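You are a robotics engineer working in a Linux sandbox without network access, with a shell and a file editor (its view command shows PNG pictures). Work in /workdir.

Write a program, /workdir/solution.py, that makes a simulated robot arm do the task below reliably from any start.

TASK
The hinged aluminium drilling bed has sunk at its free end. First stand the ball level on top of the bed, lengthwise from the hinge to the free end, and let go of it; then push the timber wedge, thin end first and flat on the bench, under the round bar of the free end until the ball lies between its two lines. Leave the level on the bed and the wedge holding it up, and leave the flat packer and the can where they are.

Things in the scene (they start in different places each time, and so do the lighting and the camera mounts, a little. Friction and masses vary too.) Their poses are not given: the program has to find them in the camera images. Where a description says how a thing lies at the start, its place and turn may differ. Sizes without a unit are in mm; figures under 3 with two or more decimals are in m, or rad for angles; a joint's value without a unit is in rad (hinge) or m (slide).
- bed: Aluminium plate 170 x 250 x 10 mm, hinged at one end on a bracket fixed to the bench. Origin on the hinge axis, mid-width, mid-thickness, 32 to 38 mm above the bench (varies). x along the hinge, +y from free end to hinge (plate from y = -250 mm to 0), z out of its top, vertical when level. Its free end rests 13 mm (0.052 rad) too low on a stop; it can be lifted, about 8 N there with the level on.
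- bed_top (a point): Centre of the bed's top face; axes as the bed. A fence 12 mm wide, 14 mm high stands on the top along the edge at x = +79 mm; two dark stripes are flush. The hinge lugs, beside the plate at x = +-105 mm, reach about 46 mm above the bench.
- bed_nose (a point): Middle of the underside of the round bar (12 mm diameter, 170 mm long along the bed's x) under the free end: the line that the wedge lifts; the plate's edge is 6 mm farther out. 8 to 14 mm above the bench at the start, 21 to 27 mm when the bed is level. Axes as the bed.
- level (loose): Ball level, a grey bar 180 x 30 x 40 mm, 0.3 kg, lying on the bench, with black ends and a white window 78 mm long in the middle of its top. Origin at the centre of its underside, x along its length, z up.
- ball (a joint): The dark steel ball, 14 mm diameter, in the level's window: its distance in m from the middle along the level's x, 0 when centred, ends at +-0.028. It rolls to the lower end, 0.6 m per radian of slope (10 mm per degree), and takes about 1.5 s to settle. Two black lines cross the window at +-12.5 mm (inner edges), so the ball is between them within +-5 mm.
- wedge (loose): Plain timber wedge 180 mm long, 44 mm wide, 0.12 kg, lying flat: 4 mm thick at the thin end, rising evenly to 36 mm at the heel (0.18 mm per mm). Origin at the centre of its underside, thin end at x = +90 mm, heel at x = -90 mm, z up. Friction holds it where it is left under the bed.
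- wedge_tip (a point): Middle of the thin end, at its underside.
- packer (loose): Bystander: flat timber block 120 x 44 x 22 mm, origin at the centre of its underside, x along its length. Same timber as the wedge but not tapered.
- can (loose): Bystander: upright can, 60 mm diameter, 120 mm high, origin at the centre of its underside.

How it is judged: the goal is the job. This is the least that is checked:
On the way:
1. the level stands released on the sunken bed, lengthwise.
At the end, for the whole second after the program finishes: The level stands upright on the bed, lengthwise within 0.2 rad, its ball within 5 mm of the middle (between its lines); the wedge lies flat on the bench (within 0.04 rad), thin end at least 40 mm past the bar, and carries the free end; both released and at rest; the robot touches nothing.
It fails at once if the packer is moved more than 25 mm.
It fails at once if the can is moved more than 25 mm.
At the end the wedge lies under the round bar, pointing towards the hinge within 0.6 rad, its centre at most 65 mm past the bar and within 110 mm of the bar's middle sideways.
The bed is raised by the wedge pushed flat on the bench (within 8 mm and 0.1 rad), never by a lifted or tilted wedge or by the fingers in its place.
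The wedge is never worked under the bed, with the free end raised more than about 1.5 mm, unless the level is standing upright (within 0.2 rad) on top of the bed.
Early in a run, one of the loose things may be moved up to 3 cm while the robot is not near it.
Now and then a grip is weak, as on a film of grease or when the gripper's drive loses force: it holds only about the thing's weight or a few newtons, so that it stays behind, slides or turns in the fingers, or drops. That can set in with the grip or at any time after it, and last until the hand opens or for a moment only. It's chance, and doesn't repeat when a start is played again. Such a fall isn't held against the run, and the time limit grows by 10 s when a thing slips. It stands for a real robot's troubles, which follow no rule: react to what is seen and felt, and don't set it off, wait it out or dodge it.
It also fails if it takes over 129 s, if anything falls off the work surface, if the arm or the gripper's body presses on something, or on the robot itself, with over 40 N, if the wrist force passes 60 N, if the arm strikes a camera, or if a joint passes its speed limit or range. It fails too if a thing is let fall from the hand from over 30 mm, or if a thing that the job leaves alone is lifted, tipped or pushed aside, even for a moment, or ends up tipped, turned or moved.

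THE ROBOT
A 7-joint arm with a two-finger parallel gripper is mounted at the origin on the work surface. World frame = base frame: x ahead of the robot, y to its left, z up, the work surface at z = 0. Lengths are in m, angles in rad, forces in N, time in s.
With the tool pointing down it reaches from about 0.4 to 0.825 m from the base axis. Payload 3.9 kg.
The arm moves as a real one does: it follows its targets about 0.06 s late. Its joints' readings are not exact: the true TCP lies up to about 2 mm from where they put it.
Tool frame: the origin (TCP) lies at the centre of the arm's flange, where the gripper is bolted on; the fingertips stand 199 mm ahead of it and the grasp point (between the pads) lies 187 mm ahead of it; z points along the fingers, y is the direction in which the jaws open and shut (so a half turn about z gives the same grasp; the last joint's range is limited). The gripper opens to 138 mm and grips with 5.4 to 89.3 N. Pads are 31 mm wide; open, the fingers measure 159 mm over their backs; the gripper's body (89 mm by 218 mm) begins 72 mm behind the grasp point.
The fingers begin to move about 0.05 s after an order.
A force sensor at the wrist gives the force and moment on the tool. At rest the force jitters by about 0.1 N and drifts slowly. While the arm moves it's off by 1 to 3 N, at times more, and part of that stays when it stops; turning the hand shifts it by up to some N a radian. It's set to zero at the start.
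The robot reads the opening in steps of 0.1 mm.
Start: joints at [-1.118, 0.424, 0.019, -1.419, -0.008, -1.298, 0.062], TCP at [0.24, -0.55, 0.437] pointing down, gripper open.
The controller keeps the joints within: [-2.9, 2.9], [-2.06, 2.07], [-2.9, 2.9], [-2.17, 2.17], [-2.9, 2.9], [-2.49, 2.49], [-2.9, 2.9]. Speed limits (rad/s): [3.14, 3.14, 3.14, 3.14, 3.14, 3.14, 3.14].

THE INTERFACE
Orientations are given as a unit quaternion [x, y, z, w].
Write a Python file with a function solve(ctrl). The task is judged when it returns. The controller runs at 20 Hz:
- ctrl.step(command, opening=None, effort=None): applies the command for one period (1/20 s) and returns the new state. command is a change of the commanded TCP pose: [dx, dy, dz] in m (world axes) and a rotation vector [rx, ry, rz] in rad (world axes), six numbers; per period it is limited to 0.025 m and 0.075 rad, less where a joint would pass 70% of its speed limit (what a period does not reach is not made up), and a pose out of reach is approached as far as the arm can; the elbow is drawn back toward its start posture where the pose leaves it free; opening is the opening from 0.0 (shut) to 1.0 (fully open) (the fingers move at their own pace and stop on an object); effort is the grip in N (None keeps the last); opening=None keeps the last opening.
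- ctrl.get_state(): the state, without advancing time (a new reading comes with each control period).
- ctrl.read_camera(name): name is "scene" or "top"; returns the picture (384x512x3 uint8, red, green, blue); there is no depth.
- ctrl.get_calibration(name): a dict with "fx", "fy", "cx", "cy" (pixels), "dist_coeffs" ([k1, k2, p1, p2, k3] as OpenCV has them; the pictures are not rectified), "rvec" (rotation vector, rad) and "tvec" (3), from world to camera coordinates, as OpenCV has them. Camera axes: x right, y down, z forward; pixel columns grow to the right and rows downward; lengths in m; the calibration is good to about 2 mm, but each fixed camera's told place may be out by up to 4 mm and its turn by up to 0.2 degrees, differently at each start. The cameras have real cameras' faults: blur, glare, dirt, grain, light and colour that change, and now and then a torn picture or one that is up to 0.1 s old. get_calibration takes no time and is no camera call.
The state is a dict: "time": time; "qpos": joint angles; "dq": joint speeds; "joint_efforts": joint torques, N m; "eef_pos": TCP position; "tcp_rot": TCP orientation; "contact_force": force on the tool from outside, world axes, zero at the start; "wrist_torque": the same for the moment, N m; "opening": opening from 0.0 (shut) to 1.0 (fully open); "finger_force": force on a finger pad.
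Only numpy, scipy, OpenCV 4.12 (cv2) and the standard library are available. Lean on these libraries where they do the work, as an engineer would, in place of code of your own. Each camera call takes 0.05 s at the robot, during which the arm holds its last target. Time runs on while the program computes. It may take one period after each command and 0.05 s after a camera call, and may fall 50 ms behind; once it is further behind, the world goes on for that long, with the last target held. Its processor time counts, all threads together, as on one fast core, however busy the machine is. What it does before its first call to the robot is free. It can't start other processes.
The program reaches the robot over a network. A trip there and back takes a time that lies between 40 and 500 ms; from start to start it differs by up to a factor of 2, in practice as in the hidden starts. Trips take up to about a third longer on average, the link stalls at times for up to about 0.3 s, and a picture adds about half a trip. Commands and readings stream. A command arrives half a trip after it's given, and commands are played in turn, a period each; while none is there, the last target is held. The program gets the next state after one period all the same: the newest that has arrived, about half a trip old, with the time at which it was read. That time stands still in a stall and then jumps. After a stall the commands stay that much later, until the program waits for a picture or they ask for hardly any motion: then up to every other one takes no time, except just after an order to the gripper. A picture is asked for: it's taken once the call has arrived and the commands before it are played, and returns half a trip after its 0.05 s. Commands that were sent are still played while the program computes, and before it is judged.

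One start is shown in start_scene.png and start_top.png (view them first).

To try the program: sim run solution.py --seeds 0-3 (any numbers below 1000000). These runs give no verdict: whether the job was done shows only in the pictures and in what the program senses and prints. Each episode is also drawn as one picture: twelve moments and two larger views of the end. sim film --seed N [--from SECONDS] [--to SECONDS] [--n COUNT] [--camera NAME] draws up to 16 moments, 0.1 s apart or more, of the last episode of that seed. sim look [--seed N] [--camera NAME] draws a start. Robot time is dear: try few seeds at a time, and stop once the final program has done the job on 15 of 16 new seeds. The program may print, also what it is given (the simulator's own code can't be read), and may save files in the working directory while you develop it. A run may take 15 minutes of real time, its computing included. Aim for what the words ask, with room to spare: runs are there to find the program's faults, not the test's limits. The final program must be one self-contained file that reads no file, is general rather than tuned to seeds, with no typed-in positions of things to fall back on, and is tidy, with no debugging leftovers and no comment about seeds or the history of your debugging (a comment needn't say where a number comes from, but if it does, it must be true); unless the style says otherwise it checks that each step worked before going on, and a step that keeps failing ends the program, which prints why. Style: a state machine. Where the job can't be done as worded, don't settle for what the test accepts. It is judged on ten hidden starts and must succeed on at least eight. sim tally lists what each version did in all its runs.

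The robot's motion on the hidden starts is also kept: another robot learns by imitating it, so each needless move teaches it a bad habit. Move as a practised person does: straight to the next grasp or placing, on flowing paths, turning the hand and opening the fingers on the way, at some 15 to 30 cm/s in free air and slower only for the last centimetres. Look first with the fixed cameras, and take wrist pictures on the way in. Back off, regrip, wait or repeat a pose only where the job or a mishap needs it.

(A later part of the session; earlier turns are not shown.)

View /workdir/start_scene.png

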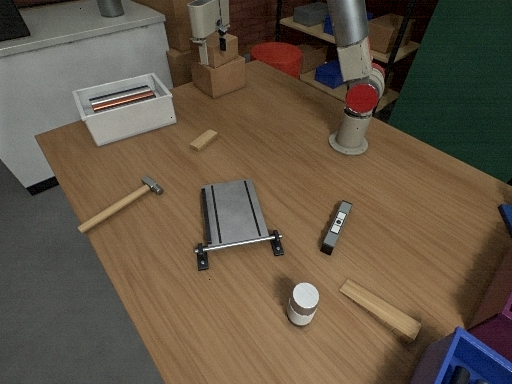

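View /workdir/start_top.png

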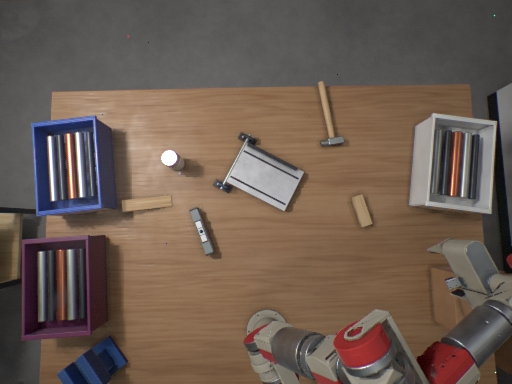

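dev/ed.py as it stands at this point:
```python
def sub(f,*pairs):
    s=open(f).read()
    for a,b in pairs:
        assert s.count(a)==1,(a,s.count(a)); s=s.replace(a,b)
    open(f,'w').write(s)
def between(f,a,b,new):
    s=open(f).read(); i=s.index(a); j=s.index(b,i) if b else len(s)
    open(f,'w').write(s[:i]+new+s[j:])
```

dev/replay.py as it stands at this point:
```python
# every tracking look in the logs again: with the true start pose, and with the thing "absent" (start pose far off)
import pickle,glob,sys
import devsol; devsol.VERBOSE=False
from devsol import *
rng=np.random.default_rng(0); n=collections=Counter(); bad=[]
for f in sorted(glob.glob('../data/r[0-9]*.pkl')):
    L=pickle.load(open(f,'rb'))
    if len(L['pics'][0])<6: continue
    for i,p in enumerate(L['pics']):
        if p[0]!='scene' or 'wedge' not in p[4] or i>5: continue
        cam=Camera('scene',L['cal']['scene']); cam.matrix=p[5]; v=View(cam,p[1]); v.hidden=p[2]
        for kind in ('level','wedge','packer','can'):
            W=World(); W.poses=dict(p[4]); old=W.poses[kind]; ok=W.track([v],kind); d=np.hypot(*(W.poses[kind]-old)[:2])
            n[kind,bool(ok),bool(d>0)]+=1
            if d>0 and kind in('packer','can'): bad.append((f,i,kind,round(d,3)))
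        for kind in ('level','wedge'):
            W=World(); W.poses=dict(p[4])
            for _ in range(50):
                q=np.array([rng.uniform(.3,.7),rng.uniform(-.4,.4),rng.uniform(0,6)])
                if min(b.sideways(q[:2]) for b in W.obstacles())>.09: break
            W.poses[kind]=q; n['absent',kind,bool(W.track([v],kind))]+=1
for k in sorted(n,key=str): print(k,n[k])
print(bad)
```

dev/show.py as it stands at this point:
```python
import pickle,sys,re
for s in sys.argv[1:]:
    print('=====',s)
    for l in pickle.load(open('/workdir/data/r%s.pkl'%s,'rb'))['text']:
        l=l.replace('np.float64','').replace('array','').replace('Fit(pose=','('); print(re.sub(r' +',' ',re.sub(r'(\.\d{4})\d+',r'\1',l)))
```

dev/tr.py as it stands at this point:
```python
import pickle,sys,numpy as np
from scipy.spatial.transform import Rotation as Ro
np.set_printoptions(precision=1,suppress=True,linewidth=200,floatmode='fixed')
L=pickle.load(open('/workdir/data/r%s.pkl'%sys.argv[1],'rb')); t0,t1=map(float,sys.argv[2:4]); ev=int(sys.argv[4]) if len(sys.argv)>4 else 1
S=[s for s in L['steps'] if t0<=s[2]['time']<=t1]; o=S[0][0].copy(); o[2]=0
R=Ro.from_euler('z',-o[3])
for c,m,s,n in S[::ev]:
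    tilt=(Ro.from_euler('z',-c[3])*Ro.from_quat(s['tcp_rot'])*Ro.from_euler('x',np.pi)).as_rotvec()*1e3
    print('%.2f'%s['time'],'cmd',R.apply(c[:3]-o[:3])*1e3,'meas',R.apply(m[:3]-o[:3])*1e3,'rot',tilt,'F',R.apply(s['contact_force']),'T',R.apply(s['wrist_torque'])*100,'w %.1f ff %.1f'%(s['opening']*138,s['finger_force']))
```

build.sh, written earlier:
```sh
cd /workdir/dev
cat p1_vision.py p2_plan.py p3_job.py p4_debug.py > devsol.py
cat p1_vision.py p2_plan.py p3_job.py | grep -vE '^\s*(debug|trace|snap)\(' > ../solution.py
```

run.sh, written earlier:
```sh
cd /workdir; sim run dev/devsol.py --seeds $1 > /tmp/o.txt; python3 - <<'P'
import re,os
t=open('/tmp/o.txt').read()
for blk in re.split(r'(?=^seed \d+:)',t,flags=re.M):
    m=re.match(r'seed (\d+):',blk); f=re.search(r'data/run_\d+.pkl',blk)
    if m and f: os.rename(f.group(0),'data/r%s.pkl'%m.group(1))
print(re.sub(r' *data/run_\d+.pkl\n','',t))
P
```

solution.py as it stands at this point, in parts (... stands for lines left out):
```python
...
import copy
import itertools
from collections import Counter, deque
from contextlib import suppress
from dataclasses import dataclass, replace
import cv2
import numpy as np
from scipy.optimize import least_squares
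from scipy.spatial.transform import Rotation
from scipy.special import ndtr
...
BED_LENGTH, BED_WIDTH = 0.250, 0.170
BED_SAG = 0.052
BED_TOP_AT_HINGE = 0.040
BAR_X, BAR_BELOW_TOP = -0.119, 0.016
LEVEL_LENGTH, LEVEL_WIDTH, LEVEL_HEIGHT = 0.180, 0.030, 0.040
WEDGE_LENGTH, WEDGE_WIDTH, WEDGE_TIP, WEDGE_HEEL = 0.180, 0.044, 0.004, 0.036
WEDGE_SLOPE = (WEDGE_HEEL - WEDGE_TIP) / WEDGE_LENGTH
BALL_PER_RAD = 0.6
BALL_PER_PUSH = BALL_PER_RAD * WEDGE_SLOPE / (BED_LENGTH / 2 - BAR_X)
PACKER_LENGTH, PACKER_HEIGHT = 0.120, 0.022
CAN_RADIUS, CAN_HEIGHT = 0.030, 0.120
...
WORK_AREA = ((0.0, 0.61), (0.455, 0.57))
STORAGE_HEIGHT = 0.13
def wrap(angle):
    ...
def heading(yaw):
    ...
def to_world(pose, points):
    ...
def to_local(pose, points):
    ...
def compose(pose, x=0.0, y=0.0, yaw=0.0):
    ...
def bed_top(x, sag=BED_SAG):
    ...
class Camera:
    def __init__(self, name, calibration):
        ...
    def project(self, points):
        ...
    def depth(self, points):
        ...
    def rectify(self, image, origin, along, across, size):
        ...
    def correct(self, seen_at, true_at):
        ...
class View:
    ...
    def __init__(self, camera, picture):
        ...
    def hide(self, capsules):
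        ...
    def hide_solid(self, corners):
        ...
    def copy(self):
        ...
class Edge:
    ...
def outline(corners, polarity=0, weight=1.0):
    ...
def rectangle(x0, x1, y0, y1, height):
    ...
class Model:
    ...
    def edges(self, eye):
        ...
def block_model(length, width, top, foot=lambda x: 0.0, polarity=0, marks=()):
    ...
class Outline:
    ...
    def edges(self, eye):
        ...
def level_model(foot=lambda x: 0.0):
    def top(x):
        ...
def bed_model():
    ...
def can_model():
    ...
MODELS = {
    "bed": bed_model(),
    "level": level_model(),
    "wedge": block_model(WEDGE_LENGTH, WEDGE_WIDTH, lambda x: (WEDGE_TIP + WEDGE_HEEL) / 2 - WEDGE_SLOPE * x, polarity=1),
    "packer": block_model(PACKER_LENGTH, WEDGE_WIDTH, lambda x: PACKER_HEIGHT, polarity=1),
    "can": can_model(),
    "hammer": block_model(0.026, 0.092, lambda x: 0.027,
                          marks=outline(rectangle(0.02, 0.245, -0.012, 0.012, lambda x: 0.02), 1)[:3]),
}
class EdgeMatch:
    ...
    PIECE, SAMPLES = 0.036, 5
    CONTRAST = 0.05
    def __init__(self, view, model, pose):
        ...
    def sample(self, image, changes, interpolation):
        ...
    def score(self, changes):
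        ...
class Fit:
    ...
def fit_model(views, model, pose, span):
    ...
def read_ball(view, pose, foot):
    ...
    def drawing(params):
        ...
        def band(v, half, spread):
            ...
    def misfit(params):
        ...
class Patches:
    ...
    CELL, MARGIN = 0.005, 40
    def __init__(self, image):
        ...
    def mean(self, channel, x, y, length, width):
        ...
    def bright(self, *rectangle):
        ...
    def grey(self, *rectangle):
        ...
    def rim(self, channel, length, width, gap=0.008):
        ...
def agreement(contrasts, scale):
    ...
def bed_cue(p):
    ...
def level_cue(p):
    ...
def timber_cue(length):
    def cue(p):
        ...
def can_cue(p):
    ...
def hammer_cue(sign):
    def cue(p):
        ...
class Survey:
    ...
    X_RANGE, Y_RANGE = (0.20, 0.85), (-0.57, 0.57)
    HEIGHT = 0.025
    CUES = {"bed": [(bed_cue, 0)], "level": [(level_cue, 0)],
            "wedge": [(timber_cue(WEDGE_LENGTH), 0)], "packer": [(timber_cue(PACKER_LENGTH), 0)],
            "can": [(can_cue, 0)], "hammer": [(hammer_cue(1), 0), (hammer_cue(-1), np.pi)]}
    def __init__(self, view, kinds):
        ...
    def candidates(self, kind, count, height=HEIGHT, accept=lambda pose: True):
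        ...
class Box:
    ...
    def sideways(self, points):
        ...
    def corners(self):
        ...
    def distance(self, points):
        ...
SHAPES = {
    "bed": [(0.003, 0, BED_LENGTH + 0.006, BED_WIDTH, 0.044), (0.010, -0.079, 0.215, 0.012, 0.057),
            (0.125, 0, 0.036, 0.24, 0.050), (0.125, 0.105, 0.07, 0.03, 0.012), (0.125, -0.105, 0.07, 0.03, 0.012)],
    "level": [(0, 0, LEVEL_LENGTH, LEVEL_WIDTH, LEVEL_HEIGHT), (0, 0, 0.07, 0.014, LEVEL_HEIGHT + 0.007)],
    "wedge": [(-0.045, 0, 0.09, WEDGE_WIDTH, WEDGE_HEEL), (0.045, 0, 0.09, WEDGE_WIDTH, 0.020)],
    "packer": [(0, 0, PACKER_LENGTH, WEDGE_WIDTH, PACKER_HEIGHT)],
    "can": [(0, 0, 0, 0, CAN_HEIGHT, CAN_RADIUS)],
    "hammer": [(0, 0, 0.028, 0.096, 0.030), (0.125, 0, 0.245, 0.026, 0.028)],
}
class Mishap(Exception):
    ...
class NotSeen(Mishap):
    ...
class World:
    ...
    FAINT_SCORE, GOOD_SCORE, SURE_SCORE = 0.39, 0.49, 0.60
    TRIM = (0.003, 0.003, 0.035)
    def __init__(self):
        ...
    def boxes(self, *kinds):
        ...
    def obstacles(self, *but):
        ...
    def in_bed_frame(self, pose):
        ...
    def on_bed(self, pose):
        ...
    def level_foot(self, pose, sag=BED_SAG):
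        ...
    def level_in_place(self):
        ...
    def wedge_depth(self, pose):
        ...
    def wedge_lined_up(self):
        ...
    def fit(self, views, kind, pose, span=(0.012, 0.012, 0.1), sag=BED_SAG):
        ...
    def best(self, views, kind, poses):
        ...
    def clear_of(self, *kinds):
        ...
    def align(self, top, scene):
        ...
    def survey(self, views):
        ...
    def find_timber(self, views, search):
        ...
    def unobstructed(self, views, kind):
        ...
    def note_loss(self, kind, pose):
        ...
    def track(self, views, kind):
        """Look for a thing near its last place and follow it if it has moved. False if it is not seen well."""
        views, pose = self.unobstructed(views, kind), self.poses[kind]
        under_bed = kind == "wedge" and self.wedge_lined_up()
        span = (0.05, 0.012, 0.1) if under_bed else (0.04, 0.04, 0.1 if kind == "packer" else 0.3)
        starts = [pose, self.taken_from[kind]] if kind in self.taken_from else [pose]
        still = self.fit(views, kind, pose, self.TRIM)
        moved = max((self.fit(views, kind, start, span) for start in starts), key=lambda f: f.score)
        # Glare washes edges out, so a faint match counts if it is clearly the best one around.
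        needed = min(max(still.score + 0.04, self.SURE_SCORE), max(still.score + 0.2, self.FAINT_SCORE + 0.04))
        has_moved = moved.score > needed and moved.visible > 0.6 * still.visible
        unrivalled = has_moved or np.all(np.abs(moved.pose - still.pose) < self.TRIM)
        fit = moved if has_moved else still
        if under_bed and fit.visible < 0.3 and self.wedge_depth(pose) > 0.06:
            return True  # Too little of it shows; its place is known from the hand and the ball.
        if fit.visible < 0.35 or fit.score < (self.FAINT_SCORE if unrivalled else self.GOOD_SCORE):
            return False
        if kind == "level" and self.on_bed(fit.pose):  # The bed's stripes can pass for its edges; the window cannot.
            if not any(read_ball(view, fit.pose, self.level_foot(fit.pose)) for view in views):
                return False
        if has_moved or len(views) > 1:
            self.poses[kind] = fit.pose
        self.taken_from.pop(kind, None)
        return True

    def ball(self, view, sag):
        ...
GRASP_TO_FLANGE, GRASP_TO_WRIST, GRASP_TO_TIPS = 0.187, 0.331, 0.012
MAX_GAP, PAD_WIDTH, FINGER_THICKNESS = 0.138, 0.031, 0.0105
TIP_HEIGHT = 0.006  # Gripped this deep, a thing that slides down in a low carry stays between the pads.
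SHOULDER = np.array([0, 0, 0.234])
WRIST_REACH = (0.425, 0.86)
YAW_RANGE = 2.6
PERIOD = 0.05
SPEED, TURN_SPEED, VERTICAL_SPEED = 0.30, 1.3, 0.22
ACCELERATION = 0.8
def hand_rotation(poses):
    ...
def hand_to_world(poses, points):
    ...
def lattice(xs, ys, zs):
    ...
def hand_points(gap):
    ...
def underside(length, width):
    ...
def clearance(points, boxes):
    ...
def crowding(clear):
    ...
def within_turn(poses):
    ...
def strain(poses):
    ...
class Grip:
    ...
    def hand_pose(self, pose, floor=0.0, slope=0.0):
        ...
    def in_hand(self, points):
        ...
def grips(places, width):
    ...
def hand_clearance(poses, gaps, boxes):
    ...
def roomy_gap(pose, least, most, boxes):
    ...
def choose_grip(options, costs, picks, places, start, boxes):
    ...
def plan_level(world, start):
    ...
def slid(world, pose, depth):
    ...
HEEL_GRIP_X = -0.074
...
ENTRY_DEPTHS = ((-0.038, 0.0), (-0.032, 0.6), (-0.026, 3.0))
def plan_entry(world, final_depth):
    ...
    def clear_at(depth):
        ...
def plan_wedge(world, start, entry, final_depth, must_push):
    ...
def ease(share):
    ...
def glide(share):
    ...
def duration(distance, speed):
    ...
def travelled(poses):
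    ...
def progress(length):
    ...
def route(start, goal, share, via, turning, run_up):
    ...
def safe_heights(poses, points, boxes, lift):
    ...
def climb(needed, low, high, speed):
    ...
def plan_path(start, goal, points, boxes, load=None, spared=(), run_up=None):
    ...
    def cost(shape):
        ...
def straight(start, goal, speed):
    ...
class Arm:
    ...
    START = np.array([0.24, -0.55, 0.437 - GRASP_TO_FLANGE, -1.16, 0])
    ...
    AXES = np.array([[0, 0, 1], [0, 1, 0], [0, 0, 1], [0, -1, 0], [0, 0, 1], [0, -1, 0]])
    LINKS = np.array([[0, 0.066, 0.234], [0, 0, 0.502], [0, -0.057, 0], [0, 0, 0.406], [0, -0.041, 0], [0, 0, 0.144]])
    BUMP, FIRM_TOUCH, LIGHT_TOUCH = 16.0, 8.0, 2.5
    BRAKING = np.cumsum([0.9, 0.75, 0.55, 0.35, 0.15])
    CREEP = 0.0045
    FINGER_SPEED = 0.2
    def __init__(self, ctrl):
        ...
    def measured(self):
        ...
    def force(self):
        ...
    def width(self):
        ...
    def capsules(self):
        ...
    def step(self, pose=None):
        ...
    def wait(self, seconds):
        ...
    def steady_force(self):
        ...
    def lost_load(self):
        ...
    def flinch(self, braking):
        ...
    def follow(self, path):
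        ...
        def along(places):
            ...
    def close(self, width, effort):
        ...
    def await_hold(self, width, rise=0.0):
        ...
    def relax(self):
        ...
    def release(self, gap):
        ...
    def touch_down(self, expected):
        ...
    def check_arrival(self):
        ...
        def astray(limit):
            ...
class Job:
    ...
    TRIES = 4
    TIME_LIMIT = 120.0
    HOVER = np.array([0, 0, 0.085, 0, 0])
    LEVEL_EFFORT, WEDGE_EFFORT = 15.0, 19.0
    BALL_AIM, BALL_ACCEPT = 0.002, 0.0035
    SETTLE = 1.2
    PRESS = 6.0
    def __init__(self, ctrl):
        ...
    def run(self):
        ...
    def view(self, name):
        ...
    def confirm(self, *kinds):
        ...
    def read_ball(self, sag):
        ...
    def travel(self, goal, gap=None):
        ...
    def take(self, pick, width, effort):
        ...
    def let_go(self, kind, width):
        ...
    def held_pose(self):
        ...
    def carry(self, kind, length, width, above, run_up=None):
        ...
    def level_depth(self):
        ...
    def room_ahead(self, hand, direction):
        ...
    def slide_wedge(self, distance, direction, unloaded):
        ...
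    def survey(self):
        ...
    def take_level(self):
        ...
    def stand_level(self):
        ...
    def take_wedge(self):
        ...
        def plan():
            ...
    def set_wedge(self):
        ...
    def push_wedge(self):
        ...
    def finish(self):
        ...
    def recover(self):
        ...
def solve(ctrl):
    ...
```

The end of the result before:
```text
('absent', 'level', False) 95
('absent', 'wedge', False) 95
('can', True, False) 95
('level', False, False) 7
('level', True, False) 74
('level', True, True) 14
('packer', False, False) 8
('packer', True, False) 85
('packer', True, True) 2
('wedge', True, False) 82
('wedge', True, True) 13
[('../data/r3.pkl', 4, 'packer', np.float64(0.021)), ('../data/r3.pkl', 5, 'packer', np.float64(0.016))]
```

```bash
cd /workdir/dev && python3 - <<'P'
import pickle
from devsol import *
L=pickle.load(open('../data/r3.pkl','rb'))
for i in (1,2,3,4,5):
    p=L['pics'][i]
    if p[0]!='scene' or 'packer' not in p[4]: continue
    cam=Camera('scene',L['cal']['scene']); cam.matrix=p[5]; v=View(cam,p[1]); v.hidden=p[2]
    W=World(); W.poses=dict(p[4]); W.track([v],'packer')
L=pickle.load(open('../data/r203.pkl','rb'))
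for i in (2,6,9):
    p=L['pics'][i]; cam=Camera('scene',L['cal']['scene']); cam.matrix=p[5]; v=View(cam,p[1]); v.hidden=p[2]
    W=World(); W.poses=dict(p[4]); print(W.track([v],'level'))
P
```

```text
track packer 1 Fit(pose=array([ 0.4585, -0.3955,  2.9067]), score=0.6211691063336752, visible=1.0000000054040374) Fit(pose=array([ 0.4565, -0.3977,  2.9923]), score=0.6109297144150472, visible=1.0000000059720238) [ 0.456  -0.3977  2.934 ]
track packer 1 Fit(pose=array([ 0.458 , -0.395 ,  2.9028]), score=0.6159031765687838, visible=1.0000000054040374) Fit(pose=array([ 0.4565, -0.3977,  2.9962]), score=0.6072237324189004, visible=1.0000000059720238) [ 0.456  -0.3977  2.934 ]
track packer 1 Fit(pose=array([ 0.4542, -0.4017,  2.9534]), score=0.585162660263194, visible=0.3836597050613321) Fit(pose=array([ 0.4629, -0.3781,  2.8445]), score=0.6389597171439877, visible=0.5179633536869304) [ 0.456  -0.3977  2.934 ]
track packer 1 Fit(pose=array([ 0.4604, -0.3846,  2.7628]), score=0.5987442478254478, visible=0.7918925590874312) Fit(pose=array([ 0.4561, -0.3924,  2.9223]), score=0.6565458734005242, visible=0.7918925590874312) [ 0.4629 -0.3781  2.8445]
track level 1 Fit(pose=array([0.5368, 0.1587, 0.4012]), score=0.23282981702542047, visible=0.8543468983905693) Fit(pose=array([0.5188, 0.1783, 0.4579]), score=0.495237104239246, visible=0.6814515211695449) [0.5354 0.1659 0.4829]
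True
track level 1 Fit(pose=array([0.5174, 0.1775, 0.4712]), score=0.45741229935645245, visible=0.9273252343504558) Fit(pose=array([0.5188, 0.1782, 0.464 ]), score=0.45383858125641485, visible=0.9651139672363293) [0.5188 0.1782 0.479 ]
True
track level 1 Fit(pose=array([0.519 , 0.1752, 0.4883]), score=0.44434747123566026, visible=0.963350815658077) Fit(pose=array([0.5189, 0.1754, 0.4894]), score=0.44383316136137346, visible=0.9650709062304086) [0.5169 0.1764 0.4844]
True
```

```bash
cd /workdir/dev && python3 - <<'P'
from ed import *
sub('p1_vision.py',("""        if fit.visible < 0.35 or fit.score < (self.FAINT_SCORE if unrivalled else self.GOOD_SCORE):
            return False
""","""        if fit.visible < (0.7 if kind in ("packer", "can") else 0.35):
            return False
        if fit.score < (self.FAINT_SCORE if unrivalled else self.GOOD_SCORE):
            return False
"""))
P
sh build.sh; python3 replay.py | tail -8; cd ..; md5sum solution.py; sim run solution.py --seeds 300-303
```

```text
('level', True, False) 74
('level', True, True) 14
('packer', False, False) 18
('packer', True, False) 76
('packer', True, True) 1
('wedge', True, False) 82
('wedge', True, True) 13
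[('../data/r3.pkl', 5, 'packer', np.float64(0.016))]
1b64e4bc2bda6c4ecee5af60735b3640  solution.py
seed 300: ran (56.91 s, 1.12 s of it while the program computed)
  peaks (forces smoothed over 0.04 s; joint_speed as a share of its limit): {'wrist_N': 15.49, 'joint_speed': 0.42}
  printed:
    push_wedge: the ball does not come to the middle; trying again.
    Done: the ball is +1.8 mm from the middle.
seed 301: ran (33.57 s, 0.92 s of it while the program computed)
  peaks (forces smoothed over 0.04 s; joint_speed as a share of its limit): {'wrist_N': 10.62, 'joint_speed': 0.33}
  printed:
    Done: the ball is +0.1 mm from the middle.
seed 302: ran (32.96 s, 0.9 s of it while the program computed)
  peaks (forces smoothed over 0.04 s; joint_speed as a share of its limit): {'wrist_N': 21.21, 'joint_speed': 0.41}
  printed:
    Done: the ball is -0.3 mm from the middle.
seed 303: ran (28.8 s, 0.86 s of it while the program computed)
  peaks (forces smoothed over 0.04 s; joint_speed as a share of its limit): {'wrist_N': 17.95, 'joint_speed': 0.39}
  printed:
    Done: the ball is +1.6 mm from the middle.
seed 300 drawn, picture: /workdir/pics/film_78_300.png
seed 301 drawn, picture: /workdir/pics/film_78_301.png
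seed 302 drawn, picture: /workdir/pics/film_78_302.png
seed 303 drawn, picture: /workdir/pics/film_78_303.png
4 run
```

```bash
cd /workdir/dev; sh run.sh 300; python3 show.py 300 | grep -vE 'sync|track (can|packer)' | tail -42
```

```text
seed 300: ran (35.13 s, 0.85 s of it while the program computed)
  peaks (forces smoothed over 0.04 s; joint_speed as a share of its limit): {'wrist_N': 11.11, 'joint_speed': 0.46}
  printed:
    stand_level: the load slipped out of the fingers; trying again.
    Done: the ball is -0.2 mm from the middle.
seed 300 drawn, picture: /workdir/pics/film_79_300.png
1 run

0.82 grip Grip(x=(0.0), z=(0.0180), flip=3.1415, pitch=(0.0), gap=0.07) clear 0.0521 [0.] [0.]
0.82 path (None, None, None) top 0.2500 n 63 0 0
4.94 track level 1 (([0.4744, 0.0588, 2.5211]), score=0.4336, visible=0.7390) (([0.4901, 0.0596, 2.4444]), score=0.7745, visible=0.7955) [0.4668 0.0589 2.4394]
5.51 track level 2 (([0.4898, 0.0594, 2.4522]), score=0.7746, visible=0.7955) (([0.4898, 0.0593, 2.4494]), score=0.7745, visible=0.7955) [0.4901 0.0596 2.4444]
5.51 track wedge 2 (([ 0.4478, -0.4306, 0.8764]), score=0.7399, visible=1.9999) (([ 0.4477, -0.4305, 0.8791]), score=0.7399, visible=1.9999) [ 0.448 -0.4308 0.8841]
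5.51 grip Grip(x=(0.0), z=(0.0180), flip=3.1415, pitch=(0.0), gap=0.07) clear 0.0404 [0.] [0.]
5.51 path (None, None, None) top 0.1030 n 20 0 0
6.63 STATE stand_level
6.63 path (None, None, None) top 0.0796 n 49 5 5
7.30 closed 0.0302 14.8096 0.0017 0.0005
8.37 STATE recover
9.85 track level 1 (([ 0.4842, 0.0565, -3.8104]), score=0.7795, visible=0.8942) (([ 0.4837, 0.0561, -3.8287]), score=0.7795, visible=0.8580) [ 0.4858 0.0579 -3.8337]
9.85 track wedge 1 (([ 0.4469, -0.4311, 0.8764]), score=0.7454, visible=0.9999) (([ 0.4466, -0.4313, 0.8764]), score=0.7453, visible=0.9999) [ 0.4478 -0.4306 0.8764]
9.85 STATE take_level
9.85 grip Grip(x=(0.0), z=(0.0180), flip=3.1415, pitch=(0.0), gap=0.07) clear 0.0420 [0.] [0.]
9.85 path (None, None, None) top 0.1112 n 25 0 0
11.72 track level 1 (([ 0.4835, 0.0562, -3.8104]), score=0.7758, visible=0.7390) (([ 0.484 , 0.0565, -3.8037]), score=0.7756, visible=0.7390) [ 0.4858 0.0579 -3.8337]
11.72 track wedge 1 (([ 0.4473, -0.4306, 0.8764]), score=0.7426, visible=0.9999) (([ 0.4472, -0.4313, 0.8764]), score=0.7424, visible=0.9999) [ 0.4478 -0.4306 0.8764]
11.72 path (None, None, None) top 0.1030 n 18 0 0
12.66 STATE stand_level
12.66 path (None, None, None) top 0.0796 n 49 5 5
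13.31 closed 0.0300 14.9948 0.0017 0.0004
16.55 touch -0.0110 0.5462 -0.9538 -3.9538
16.75 STATE take_wedge
16.75 entry [-0.119 0. 0. ] -0.0380 0.0580
16.75 grip Grip(x=-0.074, z=(0.0235), flip=0, pitch=(0.4499), gap=0.0839) clear 0.0147 [0.] [0.]
16.75 home 0.0179 0.0484
16.75 path (None, None, None) top 0.1157 n 86 13 0
21.57 track level 1 (([ 0.6604, -0.0205, 1.1773]), score=0.6655, visible=1.0000) (([ 0.6601, -0.0223, 1.184 ]), score=0.6615, visible=1.0000) [ 0.6642 -0.0153 1.154 ]
21.57 track wedge 1 (([ 0.4479, -0.4294, 0.8764]), score=0.7252, visible=0.9999) (([ 0.4477, -0.4293, 0.8764]), score=0.7253, visible=0.9999) [ 0.4478 -0.4306 0.8764]
21.57 path (None, None, None) top 0.1085 n 18 0 0
22.58 STATE set_wedge
22.58 path (None, None, None) top 0.0495 n 38 4 3
23.13 closed 0.0449 18.9988 0.0023 -0.0001
25.38 STATE push_wedge
29.22 ball scene ((-0.0065), 0.0006)
29.22 pushed 0.1454 ball -0.0065 slip -0.0090 [-2.392 -5.9911 1.8361] -1.7782 [-12.3567 -15.6558 2.6582 -18.7917 22.0985]
31.52 ball scene ((0.0002), 0.0006)
31.52 pushed 0.0139 ball 0.0003 slip -0.0110 [-2.4879 -5.8774 1.8773] -1.7782 [-11.8718 -16.1413 2.9466 -17.3151 23.418 ]
31.52 STATE finish
31.82 path (None, None, None) top 0.1113 n 22 0 0
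33.60 ball scene ((-0.0002), 0.0005)
```

View /workdir/pics/film_78_300.png

```bash
cd /workdir/dev; python3 tr.py 300 24.6 32.8 3 | cut -c1-160
```

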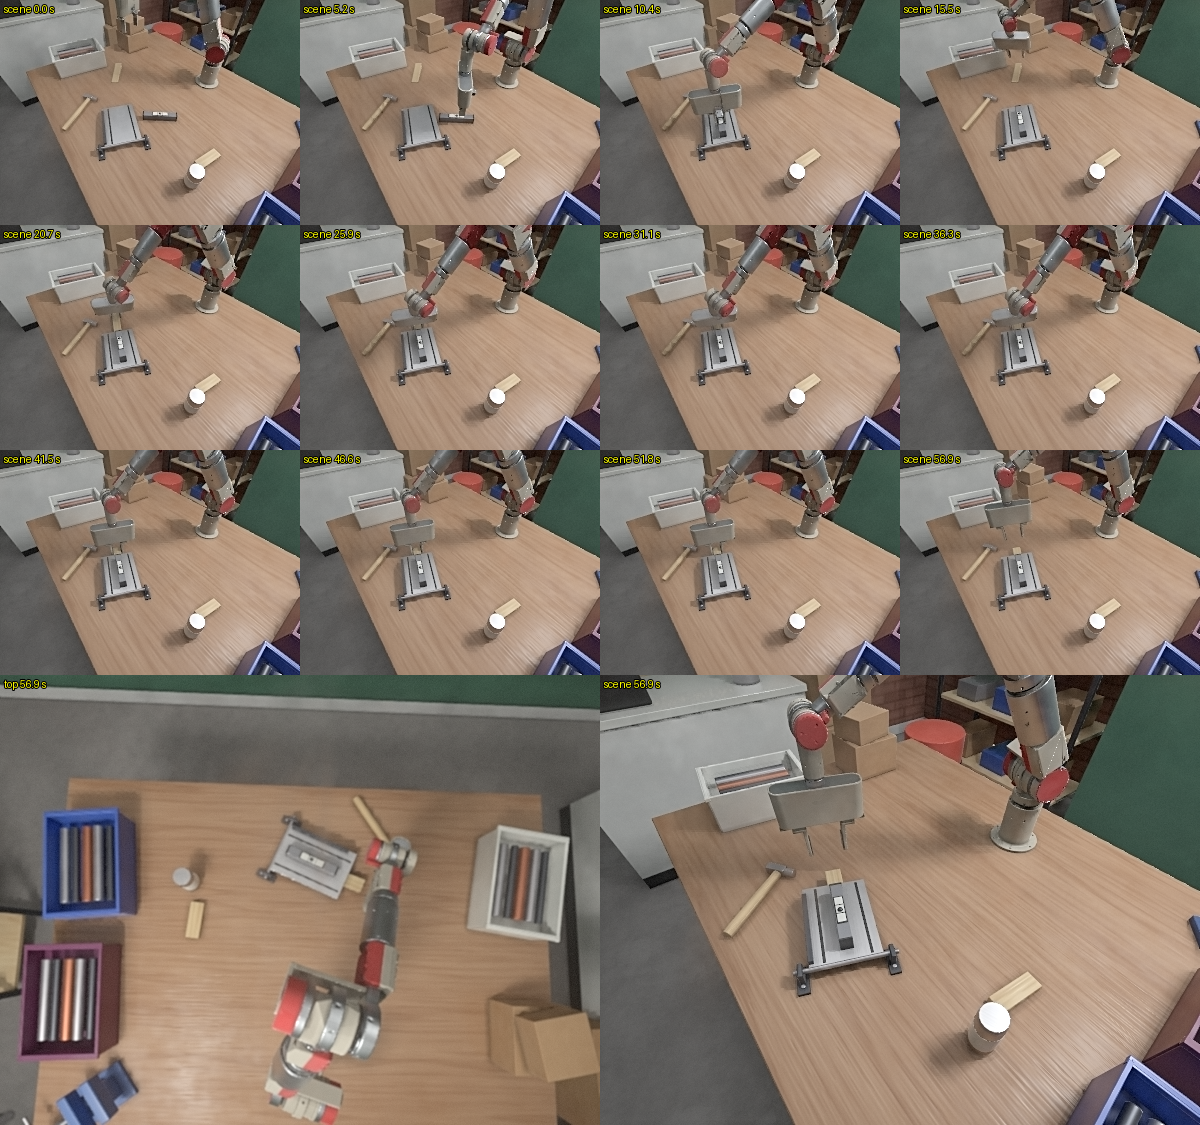

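```text
24.63 cmd [ 0.0  0.0 49.5] meas [-59.3   2.6  51.8] rot [ 10.8 448.1 -75.3] F [-0.3 -0.4 -1.8] T [ -5.3 -62.7   0.4] w 44.1 ff 19.0
24.77 cmd [ 3.4 -0.2 41.9] meas [-21.9  -3.3  51.9] rot [ -1.1 445.4 -31.4] F [ 6.3 -0.7 -3.9] T [  -1.4 -103.9   -0.5] w 44.1 ff 19.0
24.93 cmd [ 3.4 -0.2 27.8] meas [-0.9 -2.5 51.2] rot [ -2.9 448.5  -4.8] F [ 1.3  0.1 -2.8] T [  4.3 -71.2  -0.3] w 44.1 ff 19.0
25.07 cmd [ 3.4 -0.2 25.2] meas [ 6.2 -1.8 50.5] rot [ -4.1 449.0   5.2] F [ 1.1  0.3 -2.8] T [  5.2 -69.5  -1.3] w 44.1 ff 19.0
25.23 cmd [ 3.4 -0.2 24.3] meas [ 4.1 -2.1 39.7] rot [ -7.5 448.8   0.8] F [0.5 0.2 0.5] T [  1.3 -69.0  -1.4] w 44.1 ff 19.0
25.38 cmd [ 3.4 -0.2 23.4] meas [ 0.8 -0.4 28.2] rot [ -3.4 449.2  -9.7] F [ 0.7  0.4 -1.5] T [  0.3 -97.4  -2.1] w 44.1 ff 19.0
25.52 cmd [ 3.9 -0.2 23.3] meas [ 0.2  0.1 26.4] rot [ -1.9 450.5  -9.1] F [ 0.2 -0.7  0.1] T [-17.5 -76.1  -5.2] w 44.1 ff 19.0
25.68 cmd [ 6.8 -0.2 23.3] meas [ 0.2  0.1 26.2] rot [ -2.1 453.1  -6.5] F [-0.0 -1.2  7.6] T [-40.4  -5.1  -7.6] w 44.1 ff 19.0
25.84 cmd [13.5 -0.1 23.4] meas [ 0.2  0.1 26.1] rot [ -3.0 454.4  -5.7] F [ 0.2 -2.2 10.5] T [-66.5  17.2   1.1] w 44.1 ff 19.0
25.98 cmd [24.5 -0.1 23.6] meas [ 0.2  0.3 26.1] rot [ -3.1 456.3  -4.6] F [-0.0 -3.1 10.1] T [-78.9  15.6   4.9] w 44.1 ff 19.0
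26.12 cmd [39.3 -0.0 23.8] meas [ 0.6  0.6 26.1] rot [ -1.9 460.3  -2.8] F [-3.4 -2.1  8.3] T [-59.1  60.3   2.4] w 44.1 ff 19.0
26.28 cmd [56.9  0.1 23.9] meas [ 8.2  2.4 26.2] rot [  3.0 462.6  -2.6] F [-3.3 -0.5  8.3] T [-29.5  56.3  -2.0] w 44.1 ff 19.0
26.43 cmd [76.2  0.1 24.0] meas [20.8  3.4 26.3] rot [  6.1 463.7  -3.1] F [-2.4 -0.5  8.3] T [-23.0  47.0  -3.3] w 44.1 ff 19.0
26.57 cmd [95.4  0.2 24.1] meas [35.1  4.2 26.3] rot [  8.1 463.7  -4.8] F [-2.5 -0.2  8.0] T [-23.5  46.2  -3.8] w 44.1 ff 19.0
26.74 cmd [113.0   0.3  24.2] meas [56.2  5.1 26.3] rot [ 10.1 463.1  -8.7] F [-2.8 -0.5  7.6] T [-21.8  48.7  -4.1] w 44.1 ff 19.0
26.88 cmd [127.8   0.4  24.3] meas [71.9  5.3 26.4] rot [ 10.1 465.3 -10.4] F [-6.3 -0.5  2.6] T [-48.0  73.5   2.8] w 44.1 ff 19.0
27.03 cmd [138.8   0.4  24.2] meas [80.4  7.0 27.3] rot [ 15.1 475.8 -23.8] F [-10.2  -0.5  -1.9] T [-36.9  78.0   6.0] w 44.1 ff 19.0
27.18 cmd [145.5   0.4  24.0] meas [97.9  6.7 26.6] rot [ 14.7 474.0 -23.3] F [-8.2  0.3 -2.3] T [-31.2  49.3   3.4] w 44.1 ff 19.0
27.33 cmd [148.4   0.5  23.8] meas [111.3   6.1  26.4] rot [ 13.5 473.4 -22.7] F [-7.4 -0.1 -1.5] T [-29.3  45.4   2.7] w 44.1 ff 19.0
27.45 cmd [148.9   0.5  23.7] meas [119.1   5.6  26.4] rot [ 12.6 473.1 -22.1] F [-7.1  0.7 -0.8] T [-31.4  48.8   3.4] w 44.1 ff 19.0
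27.62 cmd [148.9   0.5  23.7] meas [126.2   5.3  26.3] rot [ 12.1 472.5 -20.7] F [-6.3 -0.4  1.0] T [-39.9  62.9   2.7] w 44.1 ff 19.0
27.79 cmd [148.9   0.5  23.7] meas [129.3   5.3  26.3] rot [ 12.1 472.2 -19.3] F [-6.5  0.1  2.5] T [-35.2  74.3   4.3] w 44.1 ff 19.0
27.92 cmd [148.9   0.5  23.7] meas [129.5   5.3  26.3] rot [ 12.1 472.3 -20.0] F [-6.4 -0.3  2.1] T [-41.6  65.9  10.1] w 44.1 ff 19.0
28.07 cmd [148.9   0.5  23.7] meas [129.5   5.3  26.3] rot [ 12.2 472.2 -20.3] F [-6.4 -0.5  1.8] T [-43.6  63.4   9.3] w 44.1 ff 19.0
28.23 cmd [148.9   0.5  23.7] meas [129.5   5.3  26.3] rot [ 12.2 472.2 -20.3] F [-6.4 -0.6  1.8] T [-43.8  63.6   8.7] w 44.1 ff 19.0
28.39 cmd [148.9   0.5  23.7] meas [129.5   5.3  26.3] rot [ 12.2 472.2 -20.3] F [-6.4 -0.5  1.8] T [-44.0  65.1   8.3] w 44.1 ff 19.0
28.53 cmd [148.9   0.5  23.7] meas [129.5   5.3  26.3] rot [ 12.2 472.1 -20.3] F [-6.4 -0.4  1.9] T [-39.7  67.2   7.7] w 44.1 ff 19.0
28.68 cmd [148.9   0.5  23.7] meas [129.5   5.3  26.3] rot [ 12.1 472.1 -20.3] F [-6.4 -0.3  2.0] T [-40.9  65.7   7.5] w 44.1 ff 19.0
29.35 cmd [150.3   0.5  23.6] meas [129.5   5.3  26.3] rot [ 12.1 472.0 -20.3] F [-6.4 -0.3  1.8] T [-41.3  66.4   8.2] w 44.1 ff 19.0
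29.48 cmd [155.8   0.5  23.5] meas [129.5   5.3  26.3] rot [ 12.1 472.0 -20.3] F [-6.4 -0.3  1.8] T [-40.3  66.3   8.3] w 44.1 ff 19.0
29.66 cmd [161.3   0.5  23.5] meas [129.7   5.4  26.3] rot [ 12.1 472.2 -20.9] F [-6.8 -0.6  1.6] T [-44.0  69.2   6.7] w 44.1 ff 19.0
29.80 cmd [162.8   0.5  23.4] meas [132.3   5.3  26.3] rot [ 12.8 473.1 -19.5] F [-7.4  0.3  1.9] T [-34.7  77.9   1.3] w 44.1 ff 19.0
29.96 cmd [162.8   0.5  23.4] meas [138.5   5.0  26.3] rot [ 12.2 473.8 -18.7] F [-6.9  0.1  2.0] T [-33.5  76.4   1.7] w 44.1 ff 19.0
30.10 cmd [162.8   0.5  23.4] meas [142.5   4.7  26.3] rot [ 11.6 473.6 -17.5] F [-6.9  0.5  2.9] T [-35.0  78.2  -0.1] w 44.1 ff 19.0
30.27 cmd [162.8   0.5  23.4] meas [143.0   4.7  26.3] rot [ 11.3 473.4 -17.7] F [-6.6  0.3  2.2] T [-34.6  64.9  10.1] w 44.1 ff 19.0
30.41 cmd [162.8   0.5  23.4] meas [143.2   4.8  26.3] rot [ 11.2 473.4 -18.7] F [-6.3  0.2  2.1] T [-38.5  61.5   7.9] w 44.1 ff 19.0
30.52 cmd [162.8   0.5  23.4] meas [143.2   4.8  26.3] rot [ 11.3 473.4 -18.7] F [-6.3 -0.1  1.9] T [-42.3  59.9   9.8] w 44.1 ff 19.0
30.70 cmd [162.8   0.5  23.4] meas [143.2   4.8  26.3] rot [ 11.3 473.4 -18.7] F [-6.4 -0.1  1.9] T [-41.6  58.9  10.4] w 44.1 ff 19.0
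30.86 cmd [162.8   0.5  23.4] meas [143.2   4.8  26.3] rot [ 11.3 473.4 -18.7] F [-6.3 -0.0  1.9] T [-42.4  59.1   9.7] w 44.1 ff 19.0
30.98 cmd [162.8   0.5  23.4] meas [143.2   4.8  26.3] rot [ 11.3 473.4 -18.7] F [-6.3 -0.0  1.9] T [-42.6  59.9  10.6] w 44.1 ff 19.0
31.67 cmd [143.2   4.8  26.3] meas [143.2   4.8  26.3] rot [  7.2 473.4  -1.7] F [-6.4 -0.0  1.8] T [-42.9  60.0  10.6] w 44.1 ff 19.0
31.82 cmd [143.2   4.8  26.3] meas [143.2   4.8  26.3] rot [  7.2 473.4  -1.7] F [-6.3 -0.0  1.8] T [-41.2  60.4  11.4] w 44.1 ff 19.0
31.98 cmd [142.7   4.7  27.4] meas [143.1   4.8  26.2] rot [  4.9 472.6  -2.5] F [0.9 2.2 8.8] T [ 12.5 -23.2  -9.7] w 44.1 ff 19.0
32.12 cmd [138.4   4.7  38.5] meas [145.3   6.8  24.3] rot [  4.8 472.8   6.9] F [ 0.3  2.0 -1.7] T [ 13.5 -59.1  -8.7] w 63.0 ff 0.0
32.27 cmd [129.2   4.6  61.6] meas [146.5   5.9  24.3] rot [  1.8 472.3   7.8] F [ 0.3 -2.0 -1.3] T [-17.6 -58.4   7.8] w 82.9 ff 0.0
32.42 cmd [117.5   4.8  87.9] meas [143.7   6.7  27.5] rot [  5.0 473.2   6.9] F [ 0.1  0.3 -2.7] T [ -1.6 -67.0   0.5] w 84.0 ff 0.0
32.58 cmd [108.1   5.1 106.1] meas [134.3   7.2  48.5] rot [  5.3 475.1   4.9] F [ 0.6 -0.3 -2.7] T [ -0.5 -64.2  -1.3] w 84.0 ff 0.0
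32.73 cmd [103.8   5.2 111.3] meas [120.1   8.4  76.5] rot [  6.4 476.9   1.3] F [ 0.3  0.3 -1.3] T [  3.8 -57.9  -2.8] w 84.0 ff 0.0
```

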